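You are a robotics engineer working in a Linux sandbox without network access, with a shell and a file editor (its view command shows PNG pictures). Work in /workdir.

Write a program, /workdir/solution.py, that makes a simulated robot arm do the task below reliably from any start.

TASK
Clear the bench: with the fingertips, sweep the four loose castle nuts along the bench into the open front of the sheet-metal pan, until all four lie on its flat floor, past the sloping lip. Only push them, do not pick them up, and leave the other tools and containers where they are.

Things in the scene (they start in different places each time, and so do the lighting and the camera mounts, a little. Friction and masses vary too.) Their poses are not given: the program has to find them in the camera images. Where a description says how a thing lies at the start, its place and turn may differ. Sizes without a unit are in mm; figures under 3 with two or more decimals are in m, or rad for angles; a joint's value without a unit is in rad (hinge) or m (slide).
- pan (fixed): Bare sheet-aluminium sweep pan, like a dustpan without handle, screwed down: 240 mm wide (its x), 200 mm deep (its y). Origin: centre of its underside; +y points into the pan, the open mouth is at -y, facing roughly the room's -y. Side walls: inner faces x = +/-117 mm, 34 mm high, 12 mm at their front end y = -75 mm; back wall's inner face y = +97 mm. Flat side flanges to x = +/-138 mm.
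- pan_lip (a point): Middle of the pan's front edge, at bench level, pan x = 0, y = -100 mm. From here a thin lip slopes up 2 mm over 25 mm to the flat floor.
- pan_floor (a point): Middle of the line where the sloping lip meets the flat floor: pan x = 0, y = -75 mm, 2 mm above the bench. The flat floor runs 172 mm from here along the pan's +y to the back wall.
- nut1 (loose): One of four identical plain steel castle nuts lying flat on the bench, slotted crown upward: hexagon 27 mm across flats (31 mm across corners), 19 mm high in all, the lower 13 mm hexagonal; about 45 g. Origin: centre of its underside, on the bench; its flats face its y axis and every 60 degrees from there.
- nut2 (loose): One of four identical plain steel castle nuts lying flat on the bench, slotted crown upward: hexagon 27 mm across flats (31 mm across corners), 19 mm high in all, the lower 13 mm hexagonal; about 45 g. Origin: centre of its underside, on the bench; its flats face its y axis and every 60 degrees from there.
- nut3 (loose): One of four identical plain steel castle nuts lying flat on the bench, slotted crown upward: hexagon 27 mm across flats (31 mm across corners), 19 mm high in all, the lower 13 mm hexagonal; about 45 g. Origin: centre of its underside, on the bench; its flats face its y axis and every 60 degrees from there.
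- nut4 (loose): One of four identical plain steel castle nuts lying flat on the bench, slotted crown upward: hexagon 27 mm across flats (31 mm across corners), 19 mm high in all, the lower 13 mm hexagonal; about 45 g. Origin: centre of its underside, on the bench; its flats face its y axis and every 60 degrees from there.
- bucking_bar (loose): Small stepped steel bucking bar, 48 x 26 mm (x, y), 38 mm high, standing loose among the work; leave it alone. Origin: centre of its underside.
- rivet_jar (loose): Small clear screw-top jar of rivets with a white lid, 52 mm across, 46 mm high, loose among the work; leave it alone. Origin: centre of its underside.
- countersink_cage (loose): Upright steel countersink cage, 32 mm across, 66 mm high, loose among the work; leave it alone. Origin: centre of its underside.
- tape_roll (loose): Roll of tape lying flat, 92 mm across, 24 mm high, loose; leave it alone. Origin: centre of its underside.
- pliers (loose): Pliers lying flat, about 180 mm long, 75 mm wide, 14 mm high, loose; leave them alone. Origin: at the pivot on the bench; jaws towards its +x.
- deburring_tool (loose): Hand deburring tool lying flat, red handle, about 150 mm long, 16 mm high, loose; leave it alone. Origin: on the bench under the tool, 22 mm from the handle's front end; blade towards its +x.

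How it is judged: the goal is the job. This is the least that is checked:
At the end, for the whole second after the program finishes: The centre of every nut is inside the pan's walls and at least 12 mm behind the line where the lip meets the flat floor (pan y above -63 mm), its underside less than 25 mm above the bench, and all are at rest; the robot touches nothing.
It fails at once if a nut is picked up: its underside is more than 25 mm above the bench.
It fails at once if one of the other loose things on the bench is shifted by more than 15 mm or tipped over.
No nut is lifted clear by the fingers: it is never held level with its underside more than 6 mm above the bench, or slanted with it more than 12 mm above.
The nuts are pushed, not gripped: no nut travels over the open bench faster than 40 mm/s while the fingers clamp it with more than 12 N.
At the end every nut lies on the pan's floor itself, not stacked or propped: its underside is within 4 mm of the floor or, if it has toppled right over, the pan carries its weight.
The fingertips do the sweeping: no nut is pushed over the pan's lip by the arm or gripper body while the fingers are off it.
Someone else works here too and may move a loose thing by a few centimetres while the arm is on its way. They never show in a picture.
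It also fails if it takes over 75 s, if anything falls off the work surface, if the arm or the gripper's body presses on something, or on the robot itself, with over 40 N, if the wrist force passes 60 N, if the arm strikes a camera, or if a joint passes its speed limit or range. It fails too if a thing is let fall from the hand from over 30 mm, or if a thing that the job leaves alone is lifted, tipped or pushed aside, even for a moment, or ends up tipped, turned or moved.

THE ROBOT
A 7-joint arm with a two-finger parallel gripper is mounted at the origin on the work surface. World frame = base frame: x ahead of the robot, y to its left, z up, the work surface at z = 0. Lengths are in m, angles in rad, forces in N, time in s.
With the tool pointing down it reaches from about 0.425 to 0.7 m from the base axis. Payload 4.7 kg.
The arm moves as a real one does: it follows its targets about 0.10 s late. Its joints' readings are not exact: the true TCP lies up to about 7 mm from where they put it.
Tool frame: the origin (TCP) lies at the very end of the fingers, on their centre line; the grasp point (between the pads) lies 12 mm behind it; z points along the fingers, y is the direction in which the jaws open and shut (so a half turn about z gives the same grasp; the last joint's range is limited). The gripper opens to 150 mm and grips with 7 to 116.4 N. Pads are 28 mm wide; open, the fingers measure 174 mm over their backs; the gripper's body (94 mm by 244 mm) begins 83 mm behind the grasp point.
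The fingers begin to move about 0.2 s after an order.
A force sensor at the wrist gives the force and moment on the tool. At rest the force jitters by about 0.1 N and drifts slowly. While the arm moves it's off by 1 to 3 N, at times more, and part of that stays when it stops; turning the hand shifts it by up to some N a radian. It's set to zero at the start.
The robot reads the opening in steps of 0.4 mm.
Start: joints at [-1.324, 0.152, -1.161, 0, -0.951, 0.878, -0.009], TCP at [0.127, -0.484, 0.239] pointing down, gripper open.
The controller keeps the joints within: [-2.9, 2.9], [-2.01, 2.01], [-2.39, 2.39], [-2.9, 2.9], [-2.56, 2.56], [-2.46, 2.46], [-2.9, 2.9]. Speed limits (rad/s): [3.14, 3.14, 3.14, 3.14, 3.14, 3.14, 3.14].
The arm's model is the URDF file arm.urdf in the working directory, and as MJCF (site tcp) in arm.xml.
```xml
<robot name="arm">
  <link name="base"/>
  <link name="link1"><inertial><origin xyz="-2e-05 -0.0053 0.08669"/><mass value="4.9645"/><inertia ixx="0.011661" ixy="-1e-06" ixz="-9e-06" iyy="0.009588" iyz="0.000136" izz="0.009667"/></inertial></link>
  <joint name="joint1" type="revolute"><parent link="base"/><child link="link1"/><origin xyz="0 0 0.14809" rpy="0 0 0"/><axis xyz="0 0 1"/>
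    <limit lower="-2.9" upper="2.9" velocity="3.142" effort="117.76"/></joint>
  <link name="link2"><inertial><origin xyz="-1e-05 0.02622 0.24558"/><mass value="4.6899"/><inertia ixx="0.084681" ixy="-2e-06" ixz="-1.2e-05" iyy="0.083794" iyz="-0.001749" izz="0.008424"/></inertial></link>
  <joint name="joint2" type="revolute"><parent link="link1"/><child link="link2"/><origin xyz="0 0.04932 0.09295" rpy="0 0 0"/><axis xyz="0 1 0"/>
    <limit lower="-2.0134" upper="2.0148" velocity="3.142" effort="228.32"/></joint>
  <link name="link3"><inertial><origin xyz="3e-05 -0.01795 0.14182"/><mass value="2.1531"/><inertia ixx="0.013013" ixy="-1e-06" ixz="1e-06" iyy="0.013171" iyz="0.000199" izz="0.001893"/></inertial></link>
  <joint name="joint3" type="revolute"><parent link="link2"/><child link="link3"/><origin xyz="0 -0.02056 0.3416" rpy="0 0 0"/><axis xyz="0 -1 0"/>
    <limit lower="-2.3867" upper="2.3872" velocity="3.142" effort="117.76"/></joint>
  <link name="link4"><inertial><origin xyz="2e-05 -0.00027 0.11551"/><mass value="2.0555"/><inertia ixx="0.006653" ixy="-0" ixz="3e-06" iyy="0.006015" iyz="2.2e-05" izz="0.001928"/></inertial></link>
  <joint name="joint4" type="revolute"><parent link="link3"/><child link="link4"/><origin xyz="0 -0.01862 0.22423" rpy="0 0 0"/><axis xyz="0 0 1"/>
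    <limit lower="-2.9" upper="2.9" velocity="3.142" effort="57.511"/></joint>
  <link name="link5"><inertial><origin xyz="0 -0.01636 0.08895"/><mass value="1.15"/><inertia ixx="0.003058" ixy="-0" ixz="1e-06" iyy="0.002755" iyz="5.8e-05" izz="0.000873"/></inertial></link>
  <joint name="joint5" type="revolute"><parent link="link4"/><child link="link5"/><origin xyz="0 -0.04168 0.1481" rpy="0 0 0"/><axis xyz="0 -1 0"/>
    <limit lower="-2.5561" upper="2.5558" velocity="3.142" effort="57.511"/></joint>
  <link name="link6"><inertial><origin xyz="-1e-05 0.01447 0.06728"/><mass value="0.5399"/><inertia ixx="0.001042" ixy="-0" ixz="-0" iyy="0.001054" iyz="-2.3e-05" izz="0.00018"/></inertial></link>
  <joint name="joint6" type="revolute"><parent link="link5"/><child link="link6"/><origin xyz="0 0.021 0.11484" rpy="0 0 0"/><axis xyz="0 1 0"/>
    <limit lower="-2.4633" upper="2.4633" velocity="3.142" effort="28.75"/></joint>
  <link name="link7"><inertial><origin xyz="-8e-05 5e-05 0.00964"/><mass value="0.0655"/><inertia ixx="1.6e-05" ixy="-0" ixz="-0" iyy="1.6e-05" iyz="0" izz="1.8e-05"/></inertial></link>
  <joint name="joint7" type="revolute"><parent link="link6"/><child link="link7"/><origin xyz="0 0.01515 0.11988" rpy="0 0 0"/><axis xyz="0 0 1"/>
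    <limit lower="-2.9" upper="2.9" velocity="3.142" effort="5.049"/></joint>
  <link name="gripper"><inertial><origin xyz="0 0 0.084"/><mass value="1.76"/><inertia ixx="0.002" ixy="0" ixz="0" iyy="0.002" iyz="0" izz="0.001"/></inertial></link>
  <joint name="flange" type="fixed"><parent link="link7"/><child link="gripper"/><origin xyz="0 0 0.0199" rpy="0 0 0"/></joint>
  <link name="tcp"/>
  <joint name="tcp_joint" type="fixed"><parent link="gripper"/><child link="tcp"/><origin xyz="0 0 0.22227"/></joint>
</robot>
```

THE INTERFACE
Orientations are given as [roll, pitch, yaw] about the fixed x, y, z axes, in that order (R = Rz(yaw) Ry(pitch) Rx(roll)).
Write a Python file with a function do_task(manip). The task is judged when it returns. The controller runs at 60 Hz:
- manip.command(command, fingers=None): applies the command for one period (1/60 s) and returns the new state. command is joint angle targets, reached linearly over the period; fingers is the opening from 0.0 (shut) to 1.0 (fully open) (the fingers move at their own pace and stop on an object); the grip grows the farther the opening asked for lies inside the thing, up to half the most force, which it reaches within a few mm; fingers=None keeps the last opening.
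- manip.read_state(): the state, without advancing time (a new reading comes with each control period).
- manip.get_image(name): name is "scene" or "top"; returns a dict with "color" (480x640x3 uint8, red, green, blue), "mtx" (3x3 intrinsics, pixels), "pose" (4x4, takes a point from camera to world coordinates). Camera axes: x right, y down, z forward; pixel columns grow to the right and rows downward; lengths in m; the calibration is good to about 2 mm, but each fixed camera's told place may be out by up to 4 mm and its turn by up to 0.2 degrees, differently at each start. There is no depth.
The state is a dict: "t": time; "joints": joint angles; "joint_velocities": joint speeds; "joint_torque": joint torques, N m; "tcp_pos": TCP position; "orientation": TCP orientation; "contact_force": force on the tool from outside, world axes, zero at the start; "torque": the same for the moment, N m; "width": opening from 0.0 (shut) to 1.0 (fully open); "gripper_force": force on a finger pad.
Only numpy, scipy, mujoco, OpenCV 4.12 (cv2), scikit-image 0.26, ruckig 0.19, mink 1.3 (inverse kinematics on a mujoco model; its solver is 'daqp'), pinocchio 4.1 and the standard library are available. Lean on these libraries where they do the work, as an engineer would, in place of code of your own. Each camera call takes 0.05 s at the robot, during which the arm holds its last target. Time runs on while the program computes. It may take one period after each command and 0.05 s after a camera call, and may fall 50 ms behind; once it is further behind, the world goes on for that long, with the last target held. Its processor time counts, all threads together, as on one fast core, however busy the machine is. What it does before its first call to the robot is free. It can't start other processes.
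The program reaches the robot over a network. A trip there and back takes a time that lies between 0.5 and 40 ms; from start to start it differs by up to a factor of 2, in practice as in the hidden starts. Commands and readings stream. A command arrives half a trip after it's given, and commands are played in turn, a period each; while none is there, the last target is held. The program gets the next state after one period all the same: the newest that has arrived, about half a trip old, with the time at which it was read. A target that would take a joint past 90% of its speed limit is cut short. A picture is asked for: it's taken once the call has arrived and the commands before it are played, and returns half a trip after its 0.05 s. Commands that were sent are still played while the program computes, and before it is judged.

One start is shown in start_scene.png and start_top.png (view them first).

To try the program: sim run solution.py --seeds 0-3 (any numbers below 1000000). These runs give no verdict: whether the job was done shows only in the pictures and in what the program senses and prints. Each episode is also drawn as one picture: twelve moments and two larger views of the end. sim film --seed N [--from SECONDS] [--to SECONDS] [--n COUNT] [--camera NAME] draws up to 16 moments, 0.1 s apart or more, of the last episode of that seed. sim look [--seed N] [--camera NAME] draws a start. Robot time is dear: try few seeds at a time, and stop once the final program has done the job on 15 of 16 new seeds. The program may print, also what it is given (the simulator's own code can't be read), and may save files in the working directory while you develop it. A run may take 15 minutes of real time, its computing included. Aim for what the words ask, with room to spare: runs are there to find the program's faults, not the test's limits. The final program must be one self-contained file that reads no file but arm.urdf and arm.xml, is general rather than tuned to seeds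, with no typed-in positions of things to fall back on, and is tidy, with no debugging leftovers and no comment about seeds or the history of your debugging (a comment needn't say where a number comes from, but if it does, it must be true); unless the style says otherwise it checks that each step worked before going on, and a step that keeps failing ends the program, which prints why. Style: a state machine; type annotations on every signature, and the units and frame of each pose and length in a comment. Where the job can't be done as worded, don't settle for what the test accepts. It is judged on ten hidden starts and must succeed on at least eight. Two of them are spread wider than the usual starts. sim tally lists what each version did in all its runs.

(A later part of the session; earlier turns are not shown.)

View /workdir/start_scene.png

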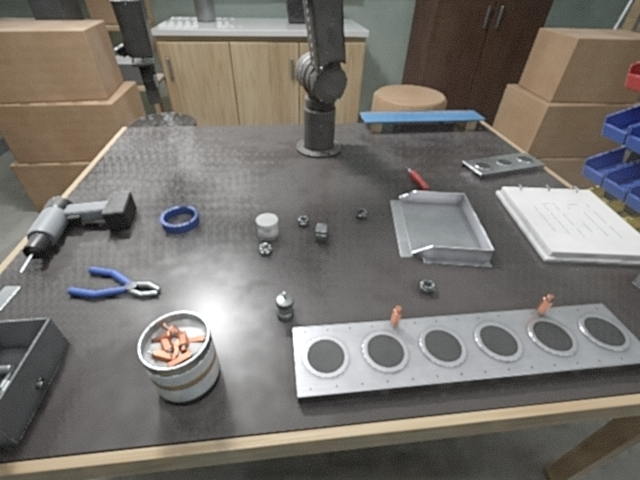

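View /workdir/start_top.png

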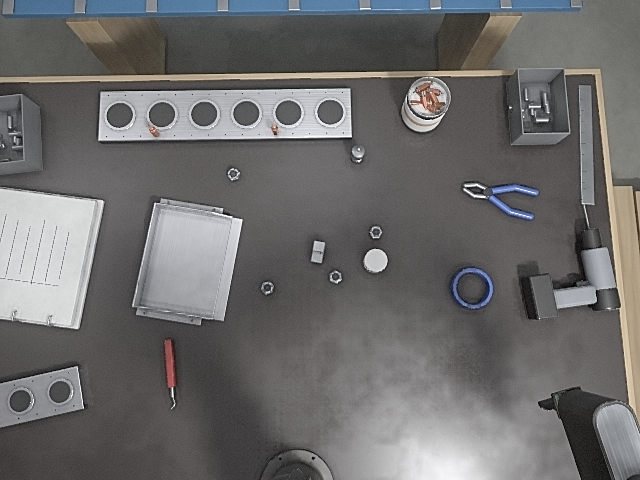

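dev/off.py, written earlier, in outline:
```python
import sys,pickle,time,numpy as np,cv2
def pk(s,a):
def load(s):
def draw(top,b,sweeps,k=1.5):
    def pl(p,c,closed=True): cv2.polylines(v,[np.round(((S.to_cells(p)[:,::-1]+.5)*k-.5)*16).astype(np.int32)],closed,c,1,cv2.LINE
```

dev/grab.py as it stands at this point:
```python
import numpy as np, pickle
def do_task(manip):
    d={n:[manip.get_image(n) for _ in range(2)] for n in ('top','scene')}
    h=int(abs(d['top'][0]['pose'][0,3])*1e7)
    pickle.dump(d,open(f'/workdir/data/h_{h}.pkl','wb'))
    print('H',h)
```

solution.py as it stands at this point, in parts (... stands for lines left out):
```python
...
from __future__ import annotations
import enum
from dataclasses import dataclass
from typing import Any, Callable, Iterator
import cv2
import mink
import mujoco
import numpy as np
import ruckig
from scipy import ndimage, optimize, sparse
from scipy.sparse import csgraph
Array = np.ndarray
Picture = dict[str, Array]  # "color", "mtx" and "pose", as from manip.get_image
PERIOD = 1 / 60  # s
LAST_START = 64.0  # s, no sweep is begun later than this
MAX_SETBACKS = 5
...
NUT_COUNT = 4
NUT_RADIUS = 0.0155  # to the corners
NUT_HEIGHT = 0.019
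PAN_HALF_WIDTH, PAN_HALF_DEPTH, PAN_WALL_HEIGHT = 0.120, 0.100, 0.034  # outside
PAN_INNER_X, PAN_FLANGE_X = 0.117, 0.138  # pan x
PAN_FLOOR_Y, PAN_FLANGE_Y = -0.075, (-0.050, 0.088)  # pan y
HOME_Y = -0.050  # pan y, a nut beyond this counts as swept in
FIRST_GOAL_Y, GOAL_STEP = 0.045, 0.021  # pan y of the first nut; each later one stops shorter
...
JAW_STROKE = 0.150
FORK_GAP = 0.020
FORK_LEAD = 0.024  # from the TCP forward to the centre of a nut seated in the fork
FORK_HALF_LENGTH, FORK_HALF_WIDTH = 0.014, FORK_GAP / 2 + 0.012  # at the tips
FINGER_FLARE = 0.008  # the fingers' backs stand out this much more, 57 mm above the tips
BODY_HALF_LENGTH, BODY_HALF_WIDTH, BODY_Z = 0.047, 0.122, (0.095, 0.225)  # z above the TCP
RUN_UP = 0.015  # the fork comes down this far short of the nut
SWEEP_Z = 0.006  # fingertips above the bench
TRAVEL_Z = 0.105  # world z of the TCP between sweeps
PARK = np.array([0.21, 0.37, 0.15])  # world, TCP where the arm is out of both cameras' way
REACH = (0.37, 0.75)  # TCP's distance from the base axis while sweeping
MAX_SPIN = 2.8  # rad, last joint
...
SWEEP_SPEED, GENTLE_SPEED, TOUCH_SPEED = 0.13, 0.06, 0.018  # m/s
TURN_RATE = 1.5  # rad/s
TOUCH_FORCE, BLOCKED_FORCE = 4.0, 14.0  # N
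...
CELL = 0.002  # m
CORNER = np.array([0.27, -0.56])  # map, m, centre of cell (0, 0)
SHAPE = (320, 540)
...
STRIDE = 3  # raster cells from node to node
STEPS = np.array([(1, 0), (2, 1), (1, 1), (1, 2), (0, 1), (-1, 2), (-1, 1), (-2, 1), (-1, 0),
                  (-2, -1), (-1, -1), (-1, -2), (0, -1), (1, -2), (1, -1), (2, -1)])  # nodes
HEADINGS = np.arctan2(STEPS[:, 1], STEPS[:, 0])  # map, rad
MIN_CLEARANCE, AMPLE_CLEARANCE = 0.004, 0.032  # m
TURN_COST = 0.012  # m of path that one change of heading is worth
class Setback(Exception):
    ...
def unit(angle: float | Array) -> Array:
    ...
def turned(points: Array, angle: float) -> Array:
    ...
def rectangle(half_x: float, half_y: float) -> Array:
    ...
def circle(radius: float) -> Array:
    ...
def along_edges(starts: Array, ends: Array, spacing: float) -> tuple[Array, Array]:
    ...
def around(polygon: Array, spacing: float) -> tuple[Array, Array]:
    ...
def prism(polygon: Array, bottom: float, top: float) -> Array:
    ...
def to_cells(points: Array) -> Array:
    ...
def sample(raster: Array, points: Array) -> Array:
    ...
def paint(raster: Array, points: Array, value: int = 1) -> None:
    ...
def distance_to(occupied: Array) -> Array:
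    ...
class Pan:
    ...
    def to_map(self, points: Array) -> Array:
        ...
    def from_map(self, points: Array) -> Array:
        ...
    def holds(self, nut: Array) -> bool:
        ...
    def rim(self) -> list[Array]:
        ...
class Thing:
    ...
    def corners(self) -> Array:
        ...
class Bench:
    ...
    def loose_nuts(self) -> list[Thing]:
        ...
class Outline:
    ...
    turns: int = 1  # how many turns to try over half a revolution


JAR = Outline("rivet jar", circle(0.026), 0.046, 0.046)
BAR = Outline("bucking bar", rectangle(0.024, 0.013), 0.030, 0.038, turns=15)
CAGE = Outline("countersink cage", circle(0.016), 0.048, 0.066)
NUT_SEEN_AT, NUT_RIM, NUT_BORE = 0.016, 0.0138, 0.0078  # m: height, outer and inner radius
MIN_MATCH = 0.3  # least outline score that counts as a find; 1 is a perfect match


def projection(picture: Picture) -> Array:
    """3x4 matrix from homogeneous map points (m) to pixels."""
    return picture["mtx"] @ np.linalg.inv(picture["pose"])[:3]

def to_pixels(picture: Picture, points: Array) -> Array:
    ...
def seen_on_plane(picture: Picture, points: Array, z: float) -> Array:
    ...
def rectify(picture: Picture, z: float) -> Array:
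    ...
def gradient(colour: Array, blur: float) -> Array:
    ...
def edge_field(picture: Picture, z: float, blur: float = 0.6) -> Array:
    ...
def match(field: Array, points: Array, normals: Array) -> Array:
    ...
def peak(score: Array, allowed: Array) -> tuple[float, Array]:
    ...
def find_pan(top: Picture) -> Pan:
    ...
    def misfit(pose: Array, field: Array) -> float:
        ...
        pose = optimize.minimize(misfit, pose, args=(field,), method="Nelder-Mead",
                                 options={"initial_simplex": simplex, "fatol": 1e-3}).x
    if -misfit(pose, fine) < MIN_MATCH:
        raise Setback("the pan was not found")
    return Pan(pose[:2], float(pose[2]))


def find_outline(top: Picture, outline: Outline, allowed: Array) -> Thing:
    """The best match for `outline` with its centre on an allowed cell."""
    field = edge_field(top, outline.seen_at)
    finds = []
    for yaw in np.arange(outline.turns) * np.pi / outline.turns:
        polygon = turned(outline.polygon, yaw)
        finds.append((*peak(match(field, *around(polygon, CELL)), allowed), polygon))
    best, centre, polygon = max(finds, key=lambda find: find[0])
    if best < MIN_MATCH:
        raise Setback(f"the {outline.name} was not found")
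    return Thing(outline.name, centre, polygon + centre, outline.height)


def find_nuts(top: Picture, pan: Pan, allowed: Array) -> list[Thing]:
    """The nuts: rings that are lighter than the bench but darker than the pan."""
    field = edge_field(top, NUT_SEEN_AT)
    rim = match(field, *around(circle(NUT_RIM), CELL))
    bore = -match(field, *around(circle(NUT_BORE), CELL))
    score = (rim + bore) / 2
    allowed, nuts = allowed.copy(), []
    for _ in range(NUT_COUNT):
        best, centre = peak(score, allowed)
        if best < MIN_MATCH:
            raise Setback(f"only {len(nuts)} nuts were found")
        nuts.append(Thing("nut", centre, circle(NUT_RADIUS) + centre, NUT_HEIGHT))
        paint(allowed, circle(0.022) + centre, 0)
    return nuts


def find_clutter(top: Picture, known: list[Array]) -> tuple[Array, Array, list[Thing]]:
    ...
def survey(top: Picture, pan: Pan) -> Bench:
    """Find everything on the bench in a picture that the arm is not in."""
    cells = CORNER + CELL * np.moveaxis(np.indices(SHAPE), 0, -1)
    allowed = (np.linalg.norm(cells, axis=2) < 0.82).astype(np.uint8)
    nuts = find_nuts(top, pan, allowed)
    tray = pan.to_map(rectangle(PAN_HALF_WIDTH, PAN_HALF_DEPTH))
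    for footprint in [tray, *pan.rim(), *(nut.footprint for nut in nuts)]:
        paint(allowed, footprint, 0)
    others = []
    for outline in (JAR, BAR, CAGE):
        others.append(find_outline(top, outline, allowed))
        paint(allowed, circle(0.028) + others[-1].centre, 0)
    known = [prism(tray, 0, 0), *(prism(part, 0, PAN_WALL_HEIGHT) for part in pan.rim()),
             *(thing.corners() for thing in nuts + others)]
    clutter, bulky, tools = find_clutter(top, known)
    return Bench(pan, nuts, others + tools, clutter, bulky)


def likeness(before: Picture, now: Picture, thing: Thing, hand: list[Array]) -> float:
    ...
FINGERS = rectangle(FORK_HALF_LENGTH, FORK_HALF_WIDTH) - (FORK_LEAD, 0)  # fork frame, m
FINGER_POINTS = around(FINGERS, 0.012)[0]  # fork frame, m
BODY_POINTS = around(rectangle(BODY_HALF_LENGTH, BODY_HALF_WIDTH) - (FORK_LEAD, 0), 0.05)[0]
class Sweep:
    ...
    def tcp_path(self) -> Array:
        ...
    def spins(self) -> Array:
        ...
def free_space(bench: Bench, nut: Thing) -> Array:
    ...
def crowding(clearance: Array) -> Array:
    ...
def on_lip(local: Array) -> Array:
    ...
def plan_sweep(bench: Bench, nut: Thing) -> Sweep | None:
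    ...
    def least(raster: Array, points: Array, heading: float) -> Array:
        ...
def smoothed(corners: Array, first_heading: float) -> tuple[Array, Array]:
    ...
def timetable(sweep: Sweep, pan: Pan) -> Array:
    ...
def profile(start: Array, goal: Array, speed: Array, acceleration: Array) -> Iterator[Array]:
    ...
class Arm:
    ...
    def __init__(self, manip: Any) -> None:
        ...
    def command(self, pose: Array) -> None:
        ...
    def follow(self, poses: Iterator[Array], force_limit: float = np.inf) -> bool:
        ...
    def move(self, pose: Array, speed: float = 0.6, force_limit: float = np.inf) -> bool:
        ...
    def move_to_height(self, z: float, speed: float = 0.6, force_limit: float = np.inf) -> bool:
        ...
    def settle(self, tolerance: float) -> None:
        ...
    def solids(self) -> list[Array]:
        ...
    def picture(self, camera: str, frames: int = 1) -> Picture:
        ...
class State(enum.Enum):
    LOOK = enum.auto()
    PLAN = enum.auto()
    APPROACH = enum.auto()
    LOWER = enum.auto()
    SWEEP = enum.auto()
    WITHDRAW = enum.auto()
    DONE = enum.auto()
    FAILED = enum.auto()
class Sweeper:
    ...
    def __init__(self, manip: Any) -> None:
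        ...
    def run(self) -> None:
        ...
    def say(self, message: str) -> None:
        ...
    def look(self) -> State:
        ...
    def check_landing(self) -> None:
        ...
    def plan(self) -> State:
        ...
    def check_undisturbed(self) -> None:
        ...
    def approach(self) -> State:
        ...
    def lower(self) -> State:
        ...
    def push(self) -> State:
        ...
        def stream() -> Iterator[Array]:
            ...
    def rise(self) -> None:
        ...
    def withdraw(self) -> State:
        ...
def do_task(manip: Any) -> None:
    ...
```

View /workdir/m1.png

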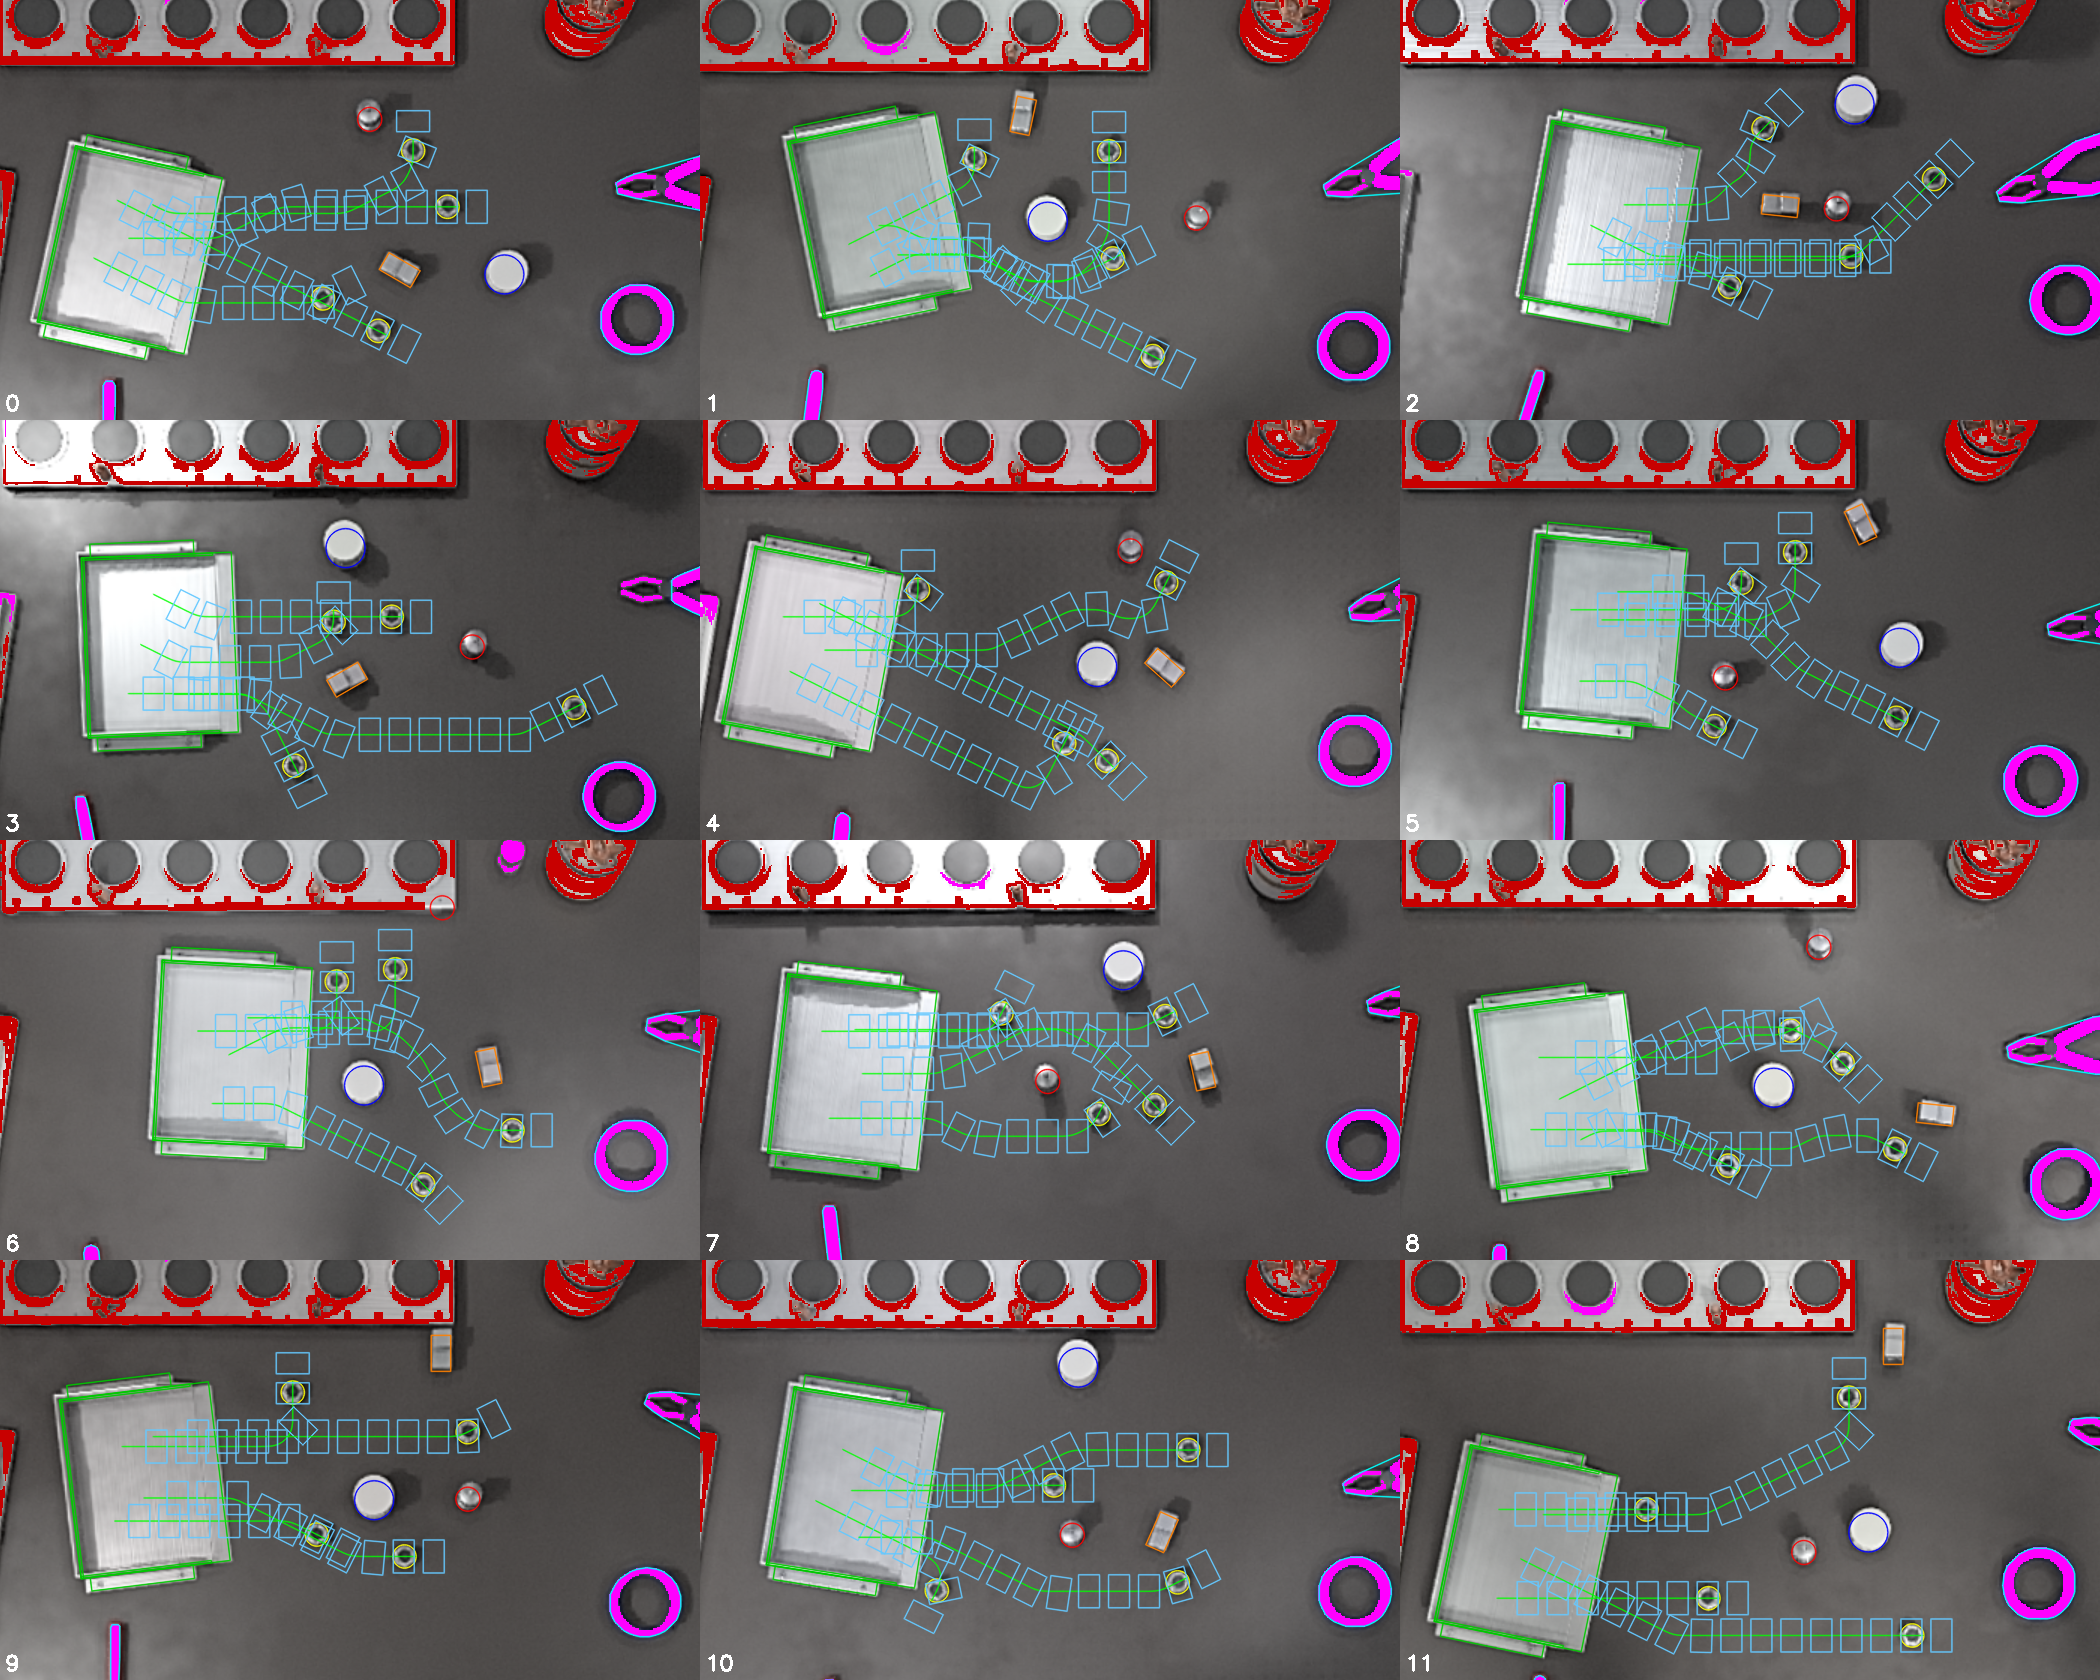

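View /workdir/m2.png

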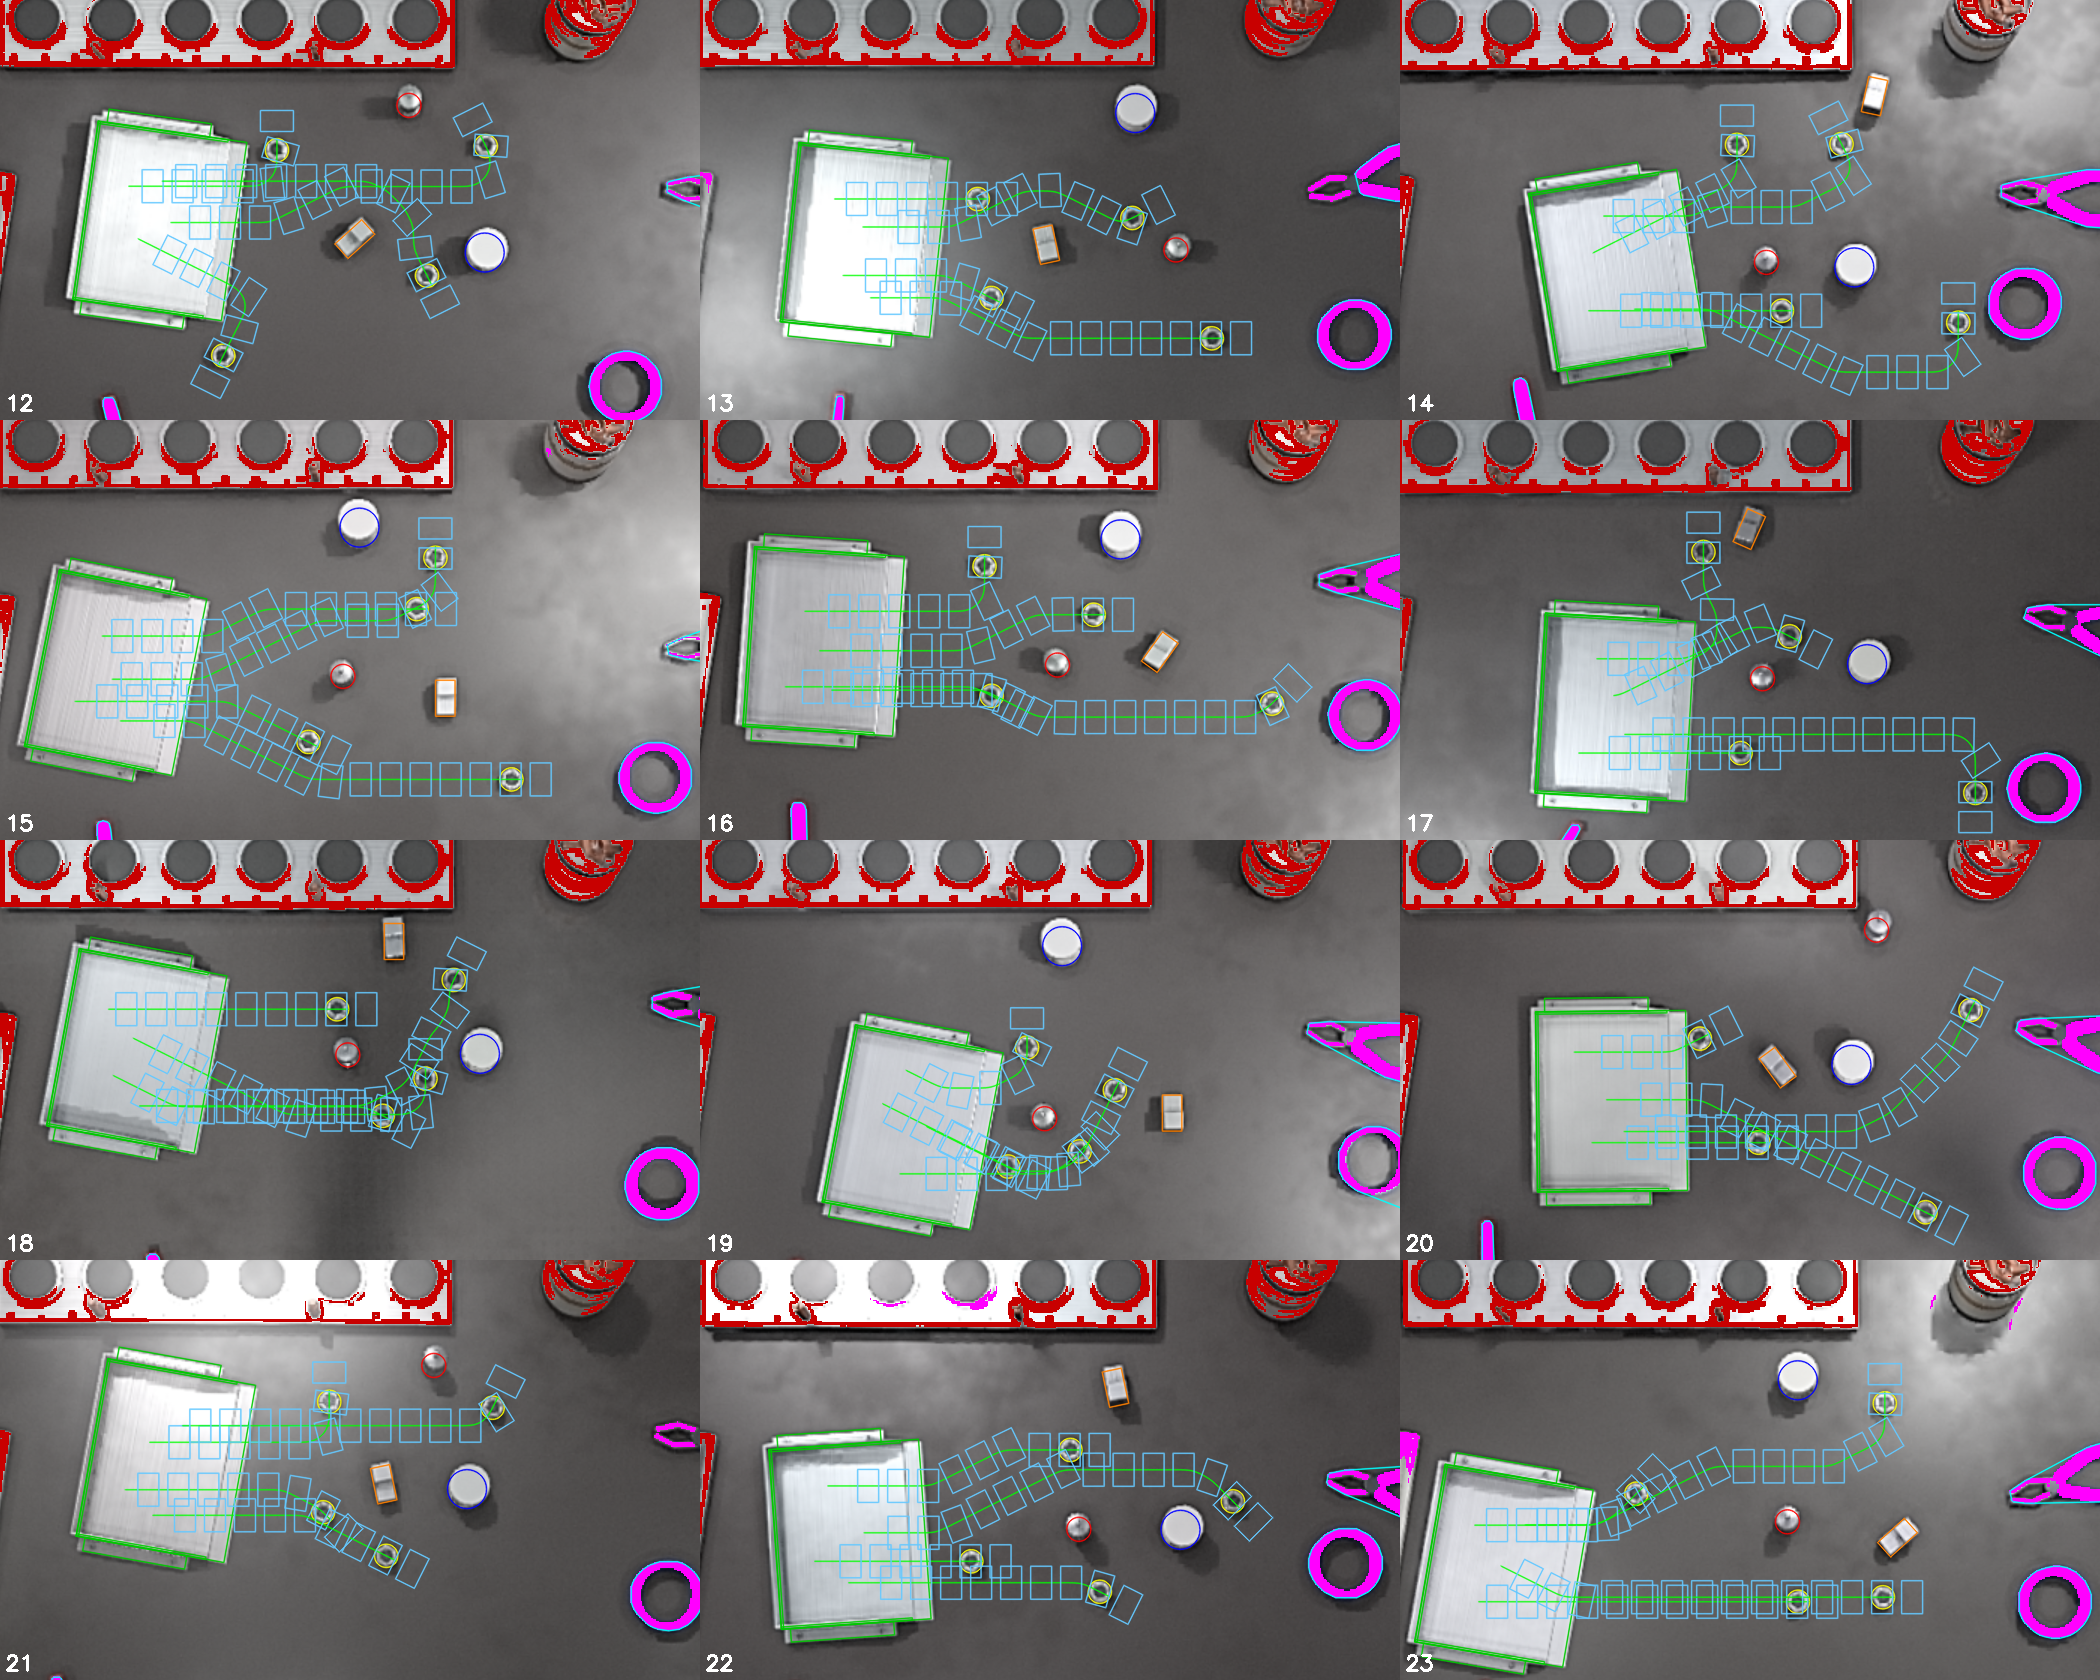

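```bash
cd /workdir; cat > dev/p6.py <<'E'
from off import *
w,d,h,f=.12,.1,.034,.138
E={'front':[(-.1,-d,0),(.1,-d,0)],'lip+':[(w,-d+.004,0),(w,-.08,0)],'fl+':[(f,-.04,.002),(f,.08,.002)],'back':[(.1,d,h),(-.1,d,h)],'fl-':[(-f,.08,.002),(-f,-.04,.002)],'lip-':[(-w,-.08,0),(-w,-d+.004,0)]}
for s in range(0,12,2):
    top=load(s); pan=S.find_pan(top); G=S.gradient(S.rectify(top,0),.6); F=S.edge_field(top,0); out=[]
    for k,e in E.items():
        e=np.array(e); p,n=S.along_edges(e[:1],e[1:],.002); r=[]
        for o in np.arange(-6,6.1,.5):
            q=S.seen_on_plane(top,np.c_[pan.to_map(p[:,:2]-n*o/1000),p[:,2]],0); r.append([np.mean(np.sum(np.c_[S.sample(X[...,0],q),S.sample(X[...,1],q)]*S.turned(n,pan.yaw),1)) for X in (G,F)])
        r=np.array(r); out.append(f'{k} {np.argmax(r[:,0])*.5-6:+.1f} {r[12,1]:.2f}')
    print(s,out)
class M:
    def read_state(s): return {'joints':[-1.324,0.152,-1.161,0,-0.951,0.878,-0.009],'tcp_pos':np.array([.127,-.484,.239]),'contact_force':np.zeros(3)}
    def command(s,q,f):
        s.v=max(getattr(s,'v',0),abs(q-getattr(s,'q',q)).max()*60); s.q=q.copy(); return s.read_state()
m=M(); a=S.Arm(m)
for p in ([.37,0,.105,2.5],[.37,0,.005,2.5],[.75,0,.005,-2.5],[.75,0,.105,0],[.21,.37,.15,1],[.6,-.4,.105,-2]):
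    m.v=0;t=time.process_time(); a.move(np.array(p)); print(p,m.q.round(2),round(m.v,2),(a.configuration.get_transform_frame_to_world('tcp','site').translation()-p[:3]).round(5),round(time.process_time()-t,2))
E
python3 dev/p6.py
python3 - <<'E'
s=open('solution.py').read()
s=s.replace('''def find_outline(top: Picture, outline: Outline, allowed: Array) -> Thing:
    """The best match for `outline` with its centre on an allowed cell."""''','''def find_outline(top: Picture, outline: Outline, allowed: Array) -> Thing | None:
    """The best match for `outline` with its centre on an allowed cell, if it is a good one."""''')
s=s.replace('''    if best < MIN_MATCH:
        raise Setback(f"the {outline.name} was not found")
    return Thing(outline.name, centre, polygon + centre, outline.height)
''','''    return Thing(outline.name, centre, polygon + centre, outline.height) if best > GOOD_MATCH else None
''')
s=s.replace('''MIN_MATCH = 0.3  # least outline score that counts as a find; 1 is a perfect match''','''MIN_MATCH, GOOD_MATCH = 0.3, 0.55  # outline scores; 1 is a perfect match''')
s=s.replace('''        others.append(find_outline(top, outline, allowed))
        paint(allowed, circle(0.028) + others[-1].centre, 0)
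''','''        thing = find_outline(top, outline, allowed)
        if thing:  # otherwise it is left to count as clutter
            others.append(thing)
            paint(allowed, circle(0.028) + thing.centre, 0)
''')
open('solution.py','w').write(s)
E
cat > dev/tail.py <<'E'

import pickle
_L={'log':[],'pics':[],'like':[],'looks':[],'sweeps':[]}
_lk=likeness
def likeness(b,n,t,h):
    r=_lk(b,n,t,h); _L['like'].append((_L['log'][-1][1]['t'],t.name,t.centre,r)); return r
_c=Arm.command
def _cmd(self,p): _c(self,p); _L['log'].append((p.copy(),self.state))
Arm.command=_cmd
_pi=Arm.picture
def _pic(self,c,frames=1):
    r=_pi(self,c,frames); _L['pics'].append((c,self.state['t'],r,self.solids())); return r
Arm.picture=_pic
def _wrap(n):
    f=getattr(Sweeper,n)
    def g(self):
        _L['looks'].append((n,self.arm.state['t'],len(_L['log'])))
        r=f(self)
        if n=='look': self.say(f"offset {(self.offset*1000).round(1)} z {self.bench_z} nuts {[(self.pan.from_map(k.centre)*1000).round().astype(int).tolist() for k in self.bench.nuts]}")
        if n=='plan' and self.sweep: _L['sweeps'].append((self.arm.state['t'],self.sweep.path,self.sweep.headings,self.offset))
        return r
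    setattr(Sweeper,n,g)
for _n in ('look','plan','approach','lower','push','withdraw'): _wrap(_n)
_do=do_task
def do_task(manip):
    try: _do(manip)
    finally:
        h=int(abs(_L['pics'][0][2]['pose'][0,3])*1e7); print('HASH',h)
        for p in _L['pics']: p[2]['color']=p[2]['color'].round().astype(np.uint8)
        pickle.dump(_L,open(f'/workdir/data/h_{h}.pkl','wb'))
E
cat > dev/run.sh <<'E'
cd /workdir; cat solution.py dev/tail.py > dev/dbg.py; sim run dev/dbg.py --seeds $1 | tee log.txt | grep -v HASH
awk '/^seed [0-9]*:/{s=$2} /HASH /{sub(":","",s); print "mv data/h_"$2".pkl data/r_"s".pkl"}' log.txt | sh
E
sh dev/run.sh 1
```

```text
0 ['front +1.0 0.88', 'lip+ +0.0 0.90', 'fl+ +0.0 0.87', 'back +0.5 0.89', 'fl- +0.5 0.90', 'lip- +0.5 0.89']
2 ['front +1.5 0.82', 'lip+ +0.0 0.85', 'fl+ -0.5 0.89', 'back +0.5 0.87', 'fl- +0.0 0.90', 'lip- +0.5 0.86']
4 ['front +0.5 0.90', 'lip+ -0.5 0.89', 'fl+ -0.5 0.88', 'back +0.0 0.92', 'fl- -0.5 0.88', 'lip- +0.0 0.89']
6 ['front +0.5 0.89', 'lip+ +0.0 0.88', 'fl+ +0.5 0.85', 'back +0.0 0.89', 'fl- +1.0 0.89', 'lip- +1.0 0.85']
8 ['front +1.0 0.91', 'lip+ +0.0 0.92', 'fl+ +0.0 0.89', 'back +0.5 0.91', 'fl- +0.5 0.89', 'lip- +0.5 0.90']
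10 ['front +0.5 0.88', 'lip+ +0.5 0.88', 'fl+ +0.5 0.84', 'back +0.5 0.89', 'fl- +0.5 0.88', 'lip- +0.5 0.89']
[0.37, 0, 0.105, 2.5] [-0.01 -0.19 -1.79 -0.   -0.98  0.56  2.49] 2.2 [0. 0. 0.] 0.02
[0.37, 0, 0.005, 2.5] [-0.01 -0.09 -1.96 -0.   -0.86  0.41  2.49] 0.53 [0. 0. 0.] 0.01
[0.75, 0, 0.005, -2.5] [-0.01  0.97 -0.62  0.   -0.56  0.99 -2.51] 2.2 [-1.e-05  0.e+00 -0.e+00] 0.03
[0.75, 0, 0.105, 0] [-0.01  0.94 -0.46  0.   -0.53  1.21 -0.01] 2.2 [-1.e-05  0.e+00 -0.e+00] 0.02
[0.21, 0.37, 0.15, 1] [ 1.04 -0.05 -1.56 -0.   -0.97  0.66  0.99] 1.51 [0. 0. 0.] 0.02
[0.6, -0.4, 0.105, -2] [-0.59  0.82 -0.62  0.   -0.63  1.08 -2.01] 2.2 [-1.e-05  0.e+00 -0.e+00] 0.02
seed 1: ran (49.74 s, 3.02 s of it while the program computed)
  peaks (forces smoothed over 0.04 s; joint_speed as a share of its limit): {'wrist_N': 12.41, 'joint_speed': 0.72}
  printed:
    [  0.0 s] offset [0. 0.] z None nuts [[-257, -320], [22, -317], [-119, -294], [48, -140]]
    [  6.8 s] LOWER: the arm did not reach its target
    [  8.7 s] offset [0. 0.] z -0.0013992165576627979 nuts [[-257, -320], [-119, -294], [48, -140], [22, -318]]
    [ 17.3 s] the nut did not end where it was pushed to
    [ 17.3 s] offset [0. 0.] z -0.0013992165576627979 nuts [[-257, -320], [-119, -294], [22, -318], [-30, 67]]
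    [ 27.1 s] the nut did not end where it was pushed to
    [ 27.1 s] offset [0. 0.] z -0.0013992165576627979 nuts [[-257, -320], [22, -318], [-30, 67], [-62, 43]]
    [ 37.2 s] the nut did not end where it was pushed to
    [ 37.2 s] offset [0. 0.] z -0.0013992165576627979 nuts [[22, -318], [-62, 43], [-29, 67], [-25, 26]]
    [ 47.9 s] the nut did not end where it was pushed to
    [ 47.9 s] all four nuts lie on the pan's floor
    [ 47.9 s] offset [0. 0.] z -0.0013992165576627979 nuts [[-30, 67], [-62, 43], [-51, 2], [-26, 26]]
seed 1 drawn, picture: /workdir/pics/film_35_1.png
1 run
```

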